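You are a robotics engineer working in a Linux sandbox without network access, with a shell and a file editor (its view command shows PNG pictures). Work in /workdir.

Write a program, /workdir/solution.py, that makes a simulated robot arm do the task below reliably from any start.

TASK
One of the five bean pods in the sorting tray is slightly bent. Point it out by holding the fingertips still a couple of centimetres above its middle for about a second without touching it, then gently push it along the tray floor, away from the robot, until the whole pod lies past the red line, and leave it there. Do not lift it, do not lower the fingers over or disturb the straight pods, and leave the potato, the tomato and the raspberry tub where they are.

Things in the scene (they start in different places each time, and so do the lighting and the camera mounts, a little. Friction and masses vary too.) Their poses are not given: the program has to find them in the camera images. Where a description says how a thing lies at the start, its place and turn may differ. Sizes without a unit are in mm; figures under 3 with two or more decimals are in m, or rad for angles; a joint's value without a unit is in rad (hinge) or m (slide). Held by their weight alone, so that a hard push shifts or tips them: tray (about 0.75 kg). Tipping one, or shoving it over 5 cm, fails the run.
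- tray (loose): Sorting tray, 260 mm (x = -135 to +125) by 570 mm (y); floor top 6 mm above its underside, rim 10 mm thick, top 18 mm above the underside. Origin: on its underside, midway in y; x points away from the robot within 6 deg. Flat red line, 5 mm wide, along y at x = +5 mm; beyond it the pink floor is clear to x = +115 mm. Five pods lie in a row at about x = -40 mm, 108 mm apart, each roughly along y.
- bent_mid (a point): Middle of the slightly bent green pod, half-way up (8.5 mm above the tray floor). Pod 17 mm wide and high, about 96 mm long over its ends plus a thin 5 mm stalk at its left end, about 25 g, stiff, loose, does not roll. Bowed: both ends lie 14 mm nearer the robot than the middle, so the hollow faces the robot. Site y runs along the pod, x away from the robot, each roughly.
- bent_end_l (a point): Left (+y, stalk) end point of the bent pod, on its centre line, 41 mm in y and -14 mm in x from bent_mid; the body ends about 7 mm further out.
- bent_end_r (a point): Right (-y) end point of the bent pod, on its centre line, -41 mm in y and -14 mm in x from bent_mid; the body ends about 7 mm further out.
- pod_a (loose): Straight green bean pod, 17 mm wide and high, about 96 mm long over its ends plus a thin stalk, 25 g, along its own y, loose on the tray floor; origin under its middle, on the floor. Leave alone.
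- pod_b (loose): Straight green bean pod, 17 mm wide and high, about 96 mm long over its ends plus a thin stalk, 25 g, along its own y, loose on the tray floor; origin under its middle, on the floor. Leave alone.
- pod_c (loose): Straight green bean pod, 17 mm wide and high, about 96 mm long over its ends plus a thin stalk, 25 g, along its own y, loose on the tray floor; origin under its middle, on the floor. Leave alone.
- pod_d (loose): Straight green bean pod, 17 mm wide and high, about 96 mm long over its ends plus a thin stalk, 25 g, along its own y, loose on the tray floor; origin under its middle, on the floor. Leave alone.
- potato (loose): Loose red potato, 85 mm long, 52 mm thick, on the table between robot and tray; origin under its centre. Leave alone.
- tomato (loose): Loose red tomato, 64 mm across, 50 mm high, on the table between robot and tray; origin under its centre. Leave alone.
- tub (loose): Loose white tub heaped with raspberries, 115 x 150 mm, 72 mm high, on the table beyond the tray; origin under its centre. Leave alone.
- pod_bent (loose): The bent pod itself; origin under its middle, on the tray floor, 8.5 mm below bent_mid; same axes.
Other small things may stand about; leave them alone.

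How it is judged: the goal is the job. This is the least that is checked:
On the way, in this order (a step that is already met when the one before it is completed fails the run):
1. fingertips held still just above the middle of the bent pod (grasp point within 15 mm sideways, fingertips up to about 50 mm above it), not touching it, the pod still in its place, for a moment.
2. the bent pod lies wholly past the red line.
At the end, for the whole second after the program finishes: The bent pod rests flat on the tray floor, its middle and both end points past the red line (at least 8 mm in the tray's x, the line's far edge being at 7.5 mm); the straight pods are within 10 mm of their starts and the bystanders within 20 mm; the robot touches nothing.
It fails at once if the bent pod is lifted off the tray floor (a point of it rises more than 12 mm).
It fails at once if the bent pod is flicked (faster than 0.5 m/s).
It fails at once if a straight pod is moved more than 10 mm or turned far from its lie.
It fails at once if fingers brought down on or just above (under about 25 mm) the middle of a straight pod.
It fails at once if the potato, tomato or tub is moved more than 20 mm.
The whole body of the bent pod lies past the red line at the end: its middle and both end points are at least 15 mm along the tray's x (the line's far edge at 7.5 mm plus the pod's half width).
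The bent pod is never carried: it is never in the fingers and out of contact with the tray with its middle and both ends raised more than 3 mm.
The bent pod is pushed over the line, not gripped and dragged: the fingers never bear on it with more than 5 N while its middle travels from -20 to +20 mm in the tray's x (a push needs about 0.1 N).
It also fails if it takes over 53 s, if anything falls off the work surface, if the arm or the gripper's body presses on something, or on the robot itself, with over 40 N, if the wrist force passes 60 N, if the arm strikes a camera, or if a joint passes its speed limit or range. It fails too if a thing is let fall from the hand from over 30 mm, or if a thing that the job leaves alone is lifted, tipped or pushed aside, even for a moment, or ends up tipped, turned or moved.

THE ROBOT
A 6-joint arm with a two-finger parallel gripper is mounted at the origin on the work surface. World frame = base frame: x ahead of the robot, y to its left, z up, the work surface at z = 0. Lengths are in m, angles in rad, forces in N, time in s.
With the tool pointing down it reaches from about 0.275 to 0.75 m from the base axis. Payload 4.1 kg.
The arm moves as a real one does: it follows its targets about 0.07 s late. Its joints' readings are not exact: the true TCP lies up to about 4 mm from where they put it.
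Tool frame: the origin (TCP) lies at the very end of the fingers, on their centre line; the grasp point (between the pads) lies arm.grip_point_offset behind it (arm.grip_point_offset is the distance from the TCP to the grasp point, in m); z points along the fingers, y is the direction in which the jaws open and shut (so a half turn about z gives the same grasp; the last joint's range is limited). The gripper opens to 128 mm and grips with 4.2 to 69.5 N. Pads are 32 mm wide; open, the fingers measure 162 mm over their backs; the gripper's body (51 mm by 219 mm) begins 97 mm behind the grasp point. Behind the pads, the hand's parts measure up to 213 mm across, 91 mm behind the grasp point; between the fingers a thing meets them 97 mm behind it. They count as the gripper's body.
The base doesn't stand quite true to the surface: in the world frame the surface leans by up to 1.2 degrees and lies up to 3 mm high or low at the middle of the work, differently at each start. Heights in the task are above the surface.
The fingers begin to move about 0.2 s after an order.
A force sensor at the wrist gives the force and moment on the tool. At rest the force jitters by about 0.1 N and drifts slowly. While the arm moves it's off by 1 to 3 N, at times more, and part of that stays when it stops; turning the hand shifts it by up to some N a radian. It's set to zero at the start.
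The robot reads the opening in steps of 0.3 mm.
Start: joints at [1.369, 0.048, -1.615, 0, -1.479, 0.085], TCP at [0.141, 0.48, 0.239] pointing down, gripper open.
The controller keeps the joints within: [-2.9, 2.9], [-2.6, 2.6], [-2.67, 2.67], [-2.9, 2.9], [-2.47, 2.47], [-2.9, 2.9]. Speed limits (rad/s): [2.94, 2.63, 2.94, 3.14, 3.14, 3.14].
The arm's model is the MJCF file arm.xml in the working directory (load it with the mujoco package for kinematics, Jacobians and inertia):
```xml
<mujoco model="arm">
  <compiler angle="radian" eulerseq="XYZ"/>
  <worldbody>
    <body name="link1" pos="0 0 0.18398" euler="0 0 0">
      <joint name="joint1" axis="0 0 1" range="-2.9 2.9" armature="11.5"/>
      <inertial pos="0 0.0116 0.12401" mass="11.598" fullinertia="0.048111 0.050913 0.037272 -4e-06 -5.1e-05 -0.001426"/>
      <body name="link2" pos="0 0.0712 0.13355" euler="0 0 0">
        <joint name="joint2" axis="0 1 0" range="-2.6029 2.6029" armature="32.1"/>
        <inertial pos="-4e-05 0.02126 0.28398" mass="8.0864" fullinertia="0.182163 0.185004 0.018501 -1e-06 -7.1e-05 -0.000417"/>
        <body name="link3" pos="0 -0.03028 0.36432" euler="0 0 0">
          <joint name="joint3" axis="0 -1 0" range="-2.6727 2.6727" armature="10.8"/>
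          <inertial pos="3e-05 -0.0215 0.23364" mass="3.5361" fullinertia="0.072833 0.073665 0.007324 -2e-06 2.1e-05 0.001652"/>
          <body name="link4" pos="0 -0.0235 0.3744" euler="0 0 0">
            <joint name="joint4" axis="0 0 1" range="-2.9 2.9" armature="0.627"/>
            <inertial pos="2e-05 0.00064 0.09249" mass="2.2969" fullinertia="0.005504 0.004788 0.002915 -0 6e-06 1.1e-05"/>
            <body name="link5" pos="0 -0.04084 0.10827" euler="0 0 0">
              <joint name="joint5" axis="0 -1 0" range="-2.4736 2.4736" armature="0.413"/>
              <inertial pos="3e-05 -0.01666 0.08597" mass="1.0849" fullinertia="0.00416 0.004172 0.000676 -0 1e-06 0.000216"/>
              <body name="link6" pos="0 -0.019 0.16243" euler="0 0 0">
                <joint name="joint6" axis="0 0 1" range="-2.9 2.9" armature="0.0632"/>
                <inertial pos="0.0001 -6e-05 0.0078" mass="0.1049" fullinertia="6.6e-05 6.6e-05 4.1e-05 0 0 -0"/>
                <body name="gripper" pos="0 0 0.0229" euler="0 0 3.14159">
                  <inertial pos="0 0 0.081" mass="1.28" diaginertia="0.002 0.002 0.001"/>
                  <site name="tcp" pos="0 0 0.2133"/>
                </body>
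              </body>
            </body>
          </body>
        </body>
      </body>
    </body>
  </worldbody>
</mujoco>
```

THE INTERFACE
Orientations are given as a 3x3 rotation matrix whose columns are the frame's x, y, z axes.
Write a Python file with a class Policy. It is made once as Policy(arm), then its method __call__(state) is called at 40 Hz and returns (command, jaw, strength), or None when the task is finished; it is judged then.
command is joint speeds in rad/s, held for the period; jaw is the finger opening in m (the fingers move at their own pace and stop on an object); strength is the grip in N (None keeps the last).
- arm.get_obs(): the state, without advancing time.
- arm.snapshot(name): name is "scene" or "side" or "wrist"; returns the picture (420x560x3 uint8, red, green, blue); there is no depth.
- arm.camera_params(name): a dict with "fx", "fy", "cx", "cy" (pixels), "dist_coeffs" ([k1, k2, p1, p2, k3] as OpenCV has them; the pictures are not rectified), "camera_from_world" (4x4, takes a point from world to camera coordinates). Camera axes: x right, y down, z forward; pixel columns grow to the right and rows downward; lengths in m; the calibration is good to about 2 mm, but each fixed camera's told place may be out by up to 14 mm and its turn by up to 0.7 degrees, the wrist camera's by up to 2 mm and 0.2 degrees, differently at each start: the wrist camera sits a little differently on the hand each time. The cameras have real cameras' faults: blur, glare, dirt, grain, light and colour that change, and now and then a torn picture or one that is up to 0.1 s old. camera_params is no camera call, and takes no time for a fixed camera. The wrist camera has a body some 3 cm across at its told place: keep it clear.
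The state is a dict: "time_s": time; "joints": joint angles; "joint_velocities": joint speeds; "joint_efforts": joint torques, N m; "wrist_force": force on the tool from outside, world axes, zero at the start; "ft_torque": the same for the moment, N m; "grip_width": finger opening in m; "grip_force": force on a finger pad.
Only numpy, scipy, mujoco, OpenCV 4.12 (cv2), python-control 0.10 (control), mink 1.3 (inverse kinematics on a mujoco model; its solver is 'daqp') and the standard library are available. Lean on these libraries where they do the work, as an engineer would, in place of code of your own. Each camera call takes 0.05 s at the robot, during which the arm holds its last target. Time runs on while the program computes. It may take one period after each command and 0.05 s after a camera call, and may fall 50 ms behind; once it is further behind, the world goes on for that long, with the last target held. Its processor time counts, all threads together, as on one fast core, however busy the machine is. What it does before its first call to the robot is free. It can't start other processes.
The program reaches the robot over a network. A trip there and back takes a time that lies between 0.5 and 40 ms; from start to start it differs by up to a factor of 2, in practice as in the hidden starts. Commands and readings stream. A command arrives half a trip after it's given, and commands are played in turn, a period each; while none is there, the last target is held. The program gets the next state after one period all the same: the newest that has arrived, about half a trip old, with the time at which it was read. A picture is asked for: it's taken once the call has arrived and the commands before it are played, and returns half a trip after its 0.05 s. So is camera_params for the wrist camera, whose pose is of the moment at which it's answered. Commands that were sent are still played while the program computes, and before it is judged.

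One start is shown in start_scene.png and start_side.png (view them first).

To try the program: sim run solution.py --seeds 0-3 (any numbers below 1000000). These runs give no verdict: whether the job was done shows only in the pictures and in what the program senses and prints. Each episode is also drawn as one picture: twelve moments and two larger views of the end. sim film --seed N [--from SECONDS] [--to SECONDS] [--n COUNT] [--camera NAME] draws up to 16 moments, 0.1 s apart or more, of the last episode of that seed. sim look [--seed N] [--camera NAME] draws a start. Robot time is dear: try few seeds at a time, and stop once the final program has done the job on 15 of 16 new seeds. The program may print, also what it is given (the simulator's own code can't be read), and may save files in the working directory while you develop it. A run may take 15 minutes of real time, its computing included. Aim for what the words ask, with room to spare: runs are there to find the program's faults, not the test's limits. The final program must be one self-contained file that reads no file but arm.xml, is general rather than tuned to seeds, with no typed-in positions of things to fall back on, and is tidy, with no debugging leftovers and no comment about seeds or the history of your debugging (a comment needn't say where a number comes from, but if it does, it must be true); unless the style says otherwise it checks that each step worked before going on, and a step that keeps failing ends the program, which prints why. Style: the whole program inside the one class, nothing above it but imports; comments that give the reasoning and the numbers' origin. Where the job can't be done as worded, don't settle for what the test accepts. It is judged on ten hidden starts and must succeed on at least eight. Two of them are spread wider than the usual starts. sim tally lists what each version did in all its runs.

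View /workdir/start_scene.png

View /workdir/start_side.png

```bash
cd /workdir; ls -la; sim --help; cat arm.xml | head -5; nproc
```

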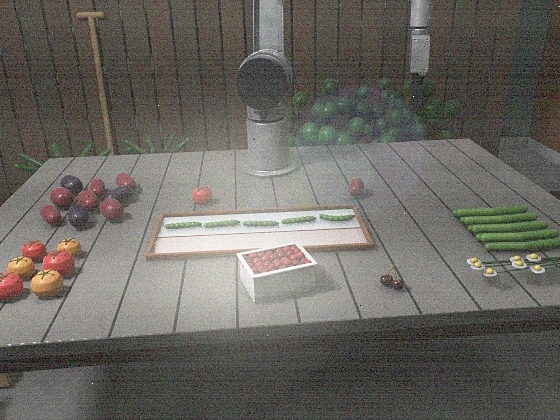

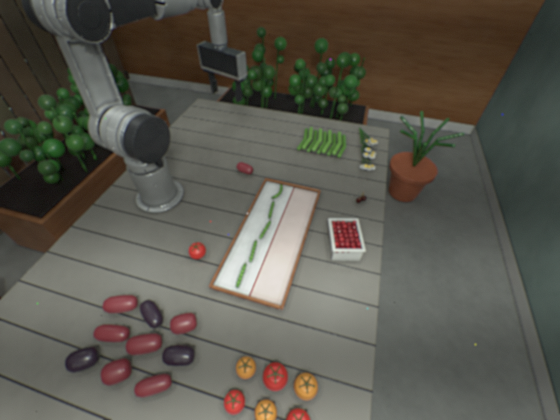

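```text
total 824
drwxr-xr-x  3 agent agent   4096 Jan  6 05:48 .
drwxr-xr-x 23 root  root    4096 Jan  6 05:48 ..
-rw-r--r--  1 agent agent   2093 Jan  1  1970 arm.xml
drwxr-xr-x  2 agent agent   4096 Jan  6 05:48 pics
-rw-r--r--  1 agent agent 531421 Jan  1  1970 start_scene.png
-rw-r--r--  1 agent agent 292819 Jan  1  1970 start_side.png
usage: sim [-h] {run,look,film,tally} ...

positional arguments:
  {run,look,film,tally}

options:
  -h, --help            show this help message and exit
<mujoco model="arm">
  <compiler angle="radian" eulerseq="XYZ"/>
  <worldbody>
    <body name="link1" pos="0 0 0.18398" euler="0 0 0">
      <joint name="joint1" axis="0 0 1" range="-2.9 2.9" armature="11.5"/>
4
```

```bash
cd /workdir; sim run --help; sim look --help; sim film --help; ls pics; sim look --seed 1 --camera wrist; sim look --seed 2; ls pics
```

```text
usage: sim run [-h] [--seeds SEEDS] [--film] program

positional arguments:
  program

options:
  -h, --help     show this help message and exit
  --seeds SEEDS
  --film
usage: sim look [-h] [--seed SEED] [--camera CAMERA]

options:
  -h, --help       show this help message and exit
  --seed SEED
  --camera CAMERA
usage: sim film [-h] [--seed SEED] [--from START] [--to STOP] [--n N]
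                [--camera CAMERA]

options:
  -h, --help       show this help message and exit
  --seed SEED
  --from START
  --to STOP
  --n N
  --camera CAMERA
picture: /workdir/pics/look_1.png
picture: /workdir/pics/look_2.png
look_1.png
look_2.png
```

View /workdir/pics/look_1.png

View /workdir/pics/look_2.png

```bash
cd /workdir; mkdir -p dev; cat > dev/p0.py <<'E'
import numpy as np, mujoco, cv2
class Policy:
    def __init__(s, arm):
        s.arm=arm
        np.set_printoptions(precision=4,suppress=True)
        st=arm.get_obs(); print(st, arm.grip_point_offset, [a for a in dir(arm) if a[0]!='_'])
        m=mujoco.MjModel.from_xml_path('arm.xml'); d=mujoco.MjData(m)
        d.qpos[:]=st['joints']; mujoco.mj_kinematics(m,d)
        T=np.eye(4);T[:3,:3]=d.site_xmat[0].reshape(3,3);T[:3,3]=d.site_xpos[0]
        print(T)
        for n in ['scene','side','wrist']:
            p=arm.camera_params(n); print(n,p, np.linalg.inv(p['camera_from_world']))
        print(np.linalg.inv(T)@np.linalg.inv(p['camera_from_world']))
    def __call__(s,st): return None
E
sim run dev/p0.py --seeds 1
```

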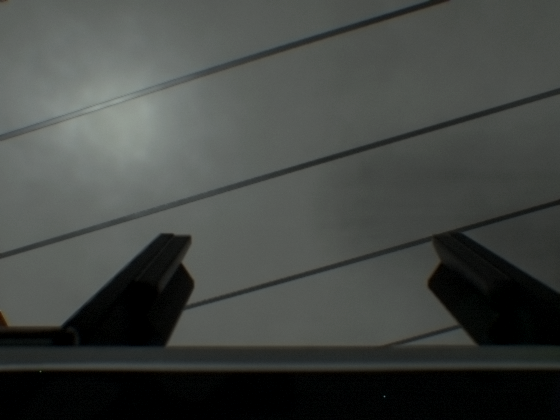

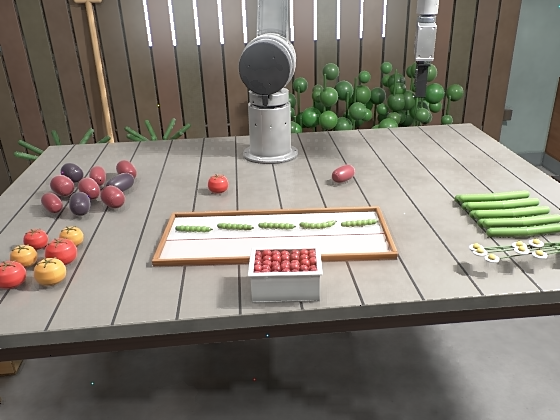

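```text
seed 1: ran (1.3 s)
  peaks (forces smoothed over 0.04 s; joint_speed as a share of its limit): {'wrist_N': 0.03, 'joint_speed': 0.0}
  printed:
    {'time_s': 0.0, 'joints': array([ 1.3689,  0.0482, -1.6145,  0.0001, -1.4789,  0.0849]), 'joint_velocities': array([-0.0004,  0.0005, -0.0019, -0.0002,  0.0026,  0.0022]), 'joint_efforts': array([ -0.5736, -36.8248,  32.1967,  -1.4719,   0.0803,   0.004 ]), 'wrist_force': array([0., 0., 0.]), 'ft_torque': array([0.0061, 0.0041, 0.0023]), 'grip_force': 0.0, 'grip_width': 0.128366} 0.0115 ['IKError', 'camera_params', 'get_obs', 'grip_point_offset', 'snapshot']
    [[ 0.2829  0.9592 -0.0001  0.1414]
     [ 0.9592 -0.2829 -0.      0.4795]
     [-0.0001 -0.0001 -1.      0.2385]
     [ 0.      0.      0.      1.    ]]
    scene {'fx': 530.775, 'fy': 530.775, 'cx': 287.1125, 'cy': 212.65, 'dist_coeffs': array([0.0331, 0.    , 0.    , 0.    , 0.    ]), 'camera_from_world': array([[ 0.121 ,  0.9926,  0.0091, -0.0996],
           [ 0.4011, -0.0405, -0.9152, -0.1986],
           [-0.908 ,  0.1143, -0.403 ,  1.9046],
           [ 0.    ,  0.    ,  0.    ,  1.    ]])} [[ 0.121   0.4011 -0.908   1.8212]
     [ 0.9926 -0.0405  0.1143 -0.127 ]
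     [ 0.0091 -0.9152 -0.403   0.5867]
     [ 0.      0.      0.      1.    ]]
    side {'fx': 293.0, 'fy': 293.0, 'cx': 283.25, 'cy': 209.5, 'dist_coeffs': array([-0.0212,  0.    ,  0.    ,  0.    ,  0.    ]), 'camera_from_world': array([[ 0.9763,  0.2127, -0.039 , -0.5546],
           [ 0.1351, -0.7409, -0.6579, -0.0358],
           [-0.1689,  0.6371, -0.7521,  1.2549],
           [ 0.    ,  0.    ,  0.    ,  1.    ]])} [[ 0.9763  0.1351 -0.1689  0.7583]
     [ 0.2127 -0.7409  0.6371 -0.708 ]
     [-0.039  -0.6579 -0.7521  0.8986]
     [ 0.      0.      0.      1.    ]]
    wrist {'fx': 383.4366666666667, 'fy': 384.545, 'cx': 279.5, 'cy': 209.5, 'dist_coeffs': array([-0.063,  0.06 ,  0.   ,  0.   ,  0.   ]), 'camera_from_world': array([[ 0.9591, -0.2832, -0.0002,  0.0184],
           [-0.2744, -0.9295,  0.2466,  0.4517],
           [-0.0701, -0.2364, -0.9691,  0.5605],
           [ 0.    ,  0.    ,  0.    ,  1.    ]])} [[ 0.9591 -0.2744 -0.0701  0.1455]
     [-0.2832 -0.9295 -0.2364  0.5576]
     [-0.0002  0.2466 -0.9691  0.4318]
     [ 0.      0.      0.      1.    ]]
    [[-0.0003 -0.9691 -0.2465  0.076 ]
     [ 1.     -0.0003 -0.0002 -0.0182]
     [ 0.0002 -0.2465  0.9691 -0.1933]
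     [ 0.      0.      0.      1.    ]]
1 run
```

```bash
cd /workdir; for i in 3 4 5 6 7 8 9 10 11 12 13 14; do sim look --seed $i --camera side >/dev/null; done; python3 -c "
import cv2,numpy as np
I=[cv2.imread(f'pics/look_{i}.png') for i in range(3,15)]
cv2.imwrite('dev/m.png',np.vstack([np.hstack(I[i*3:i*3+3]) for i in range(4)]))"
```

View /workdir/dev/m.png

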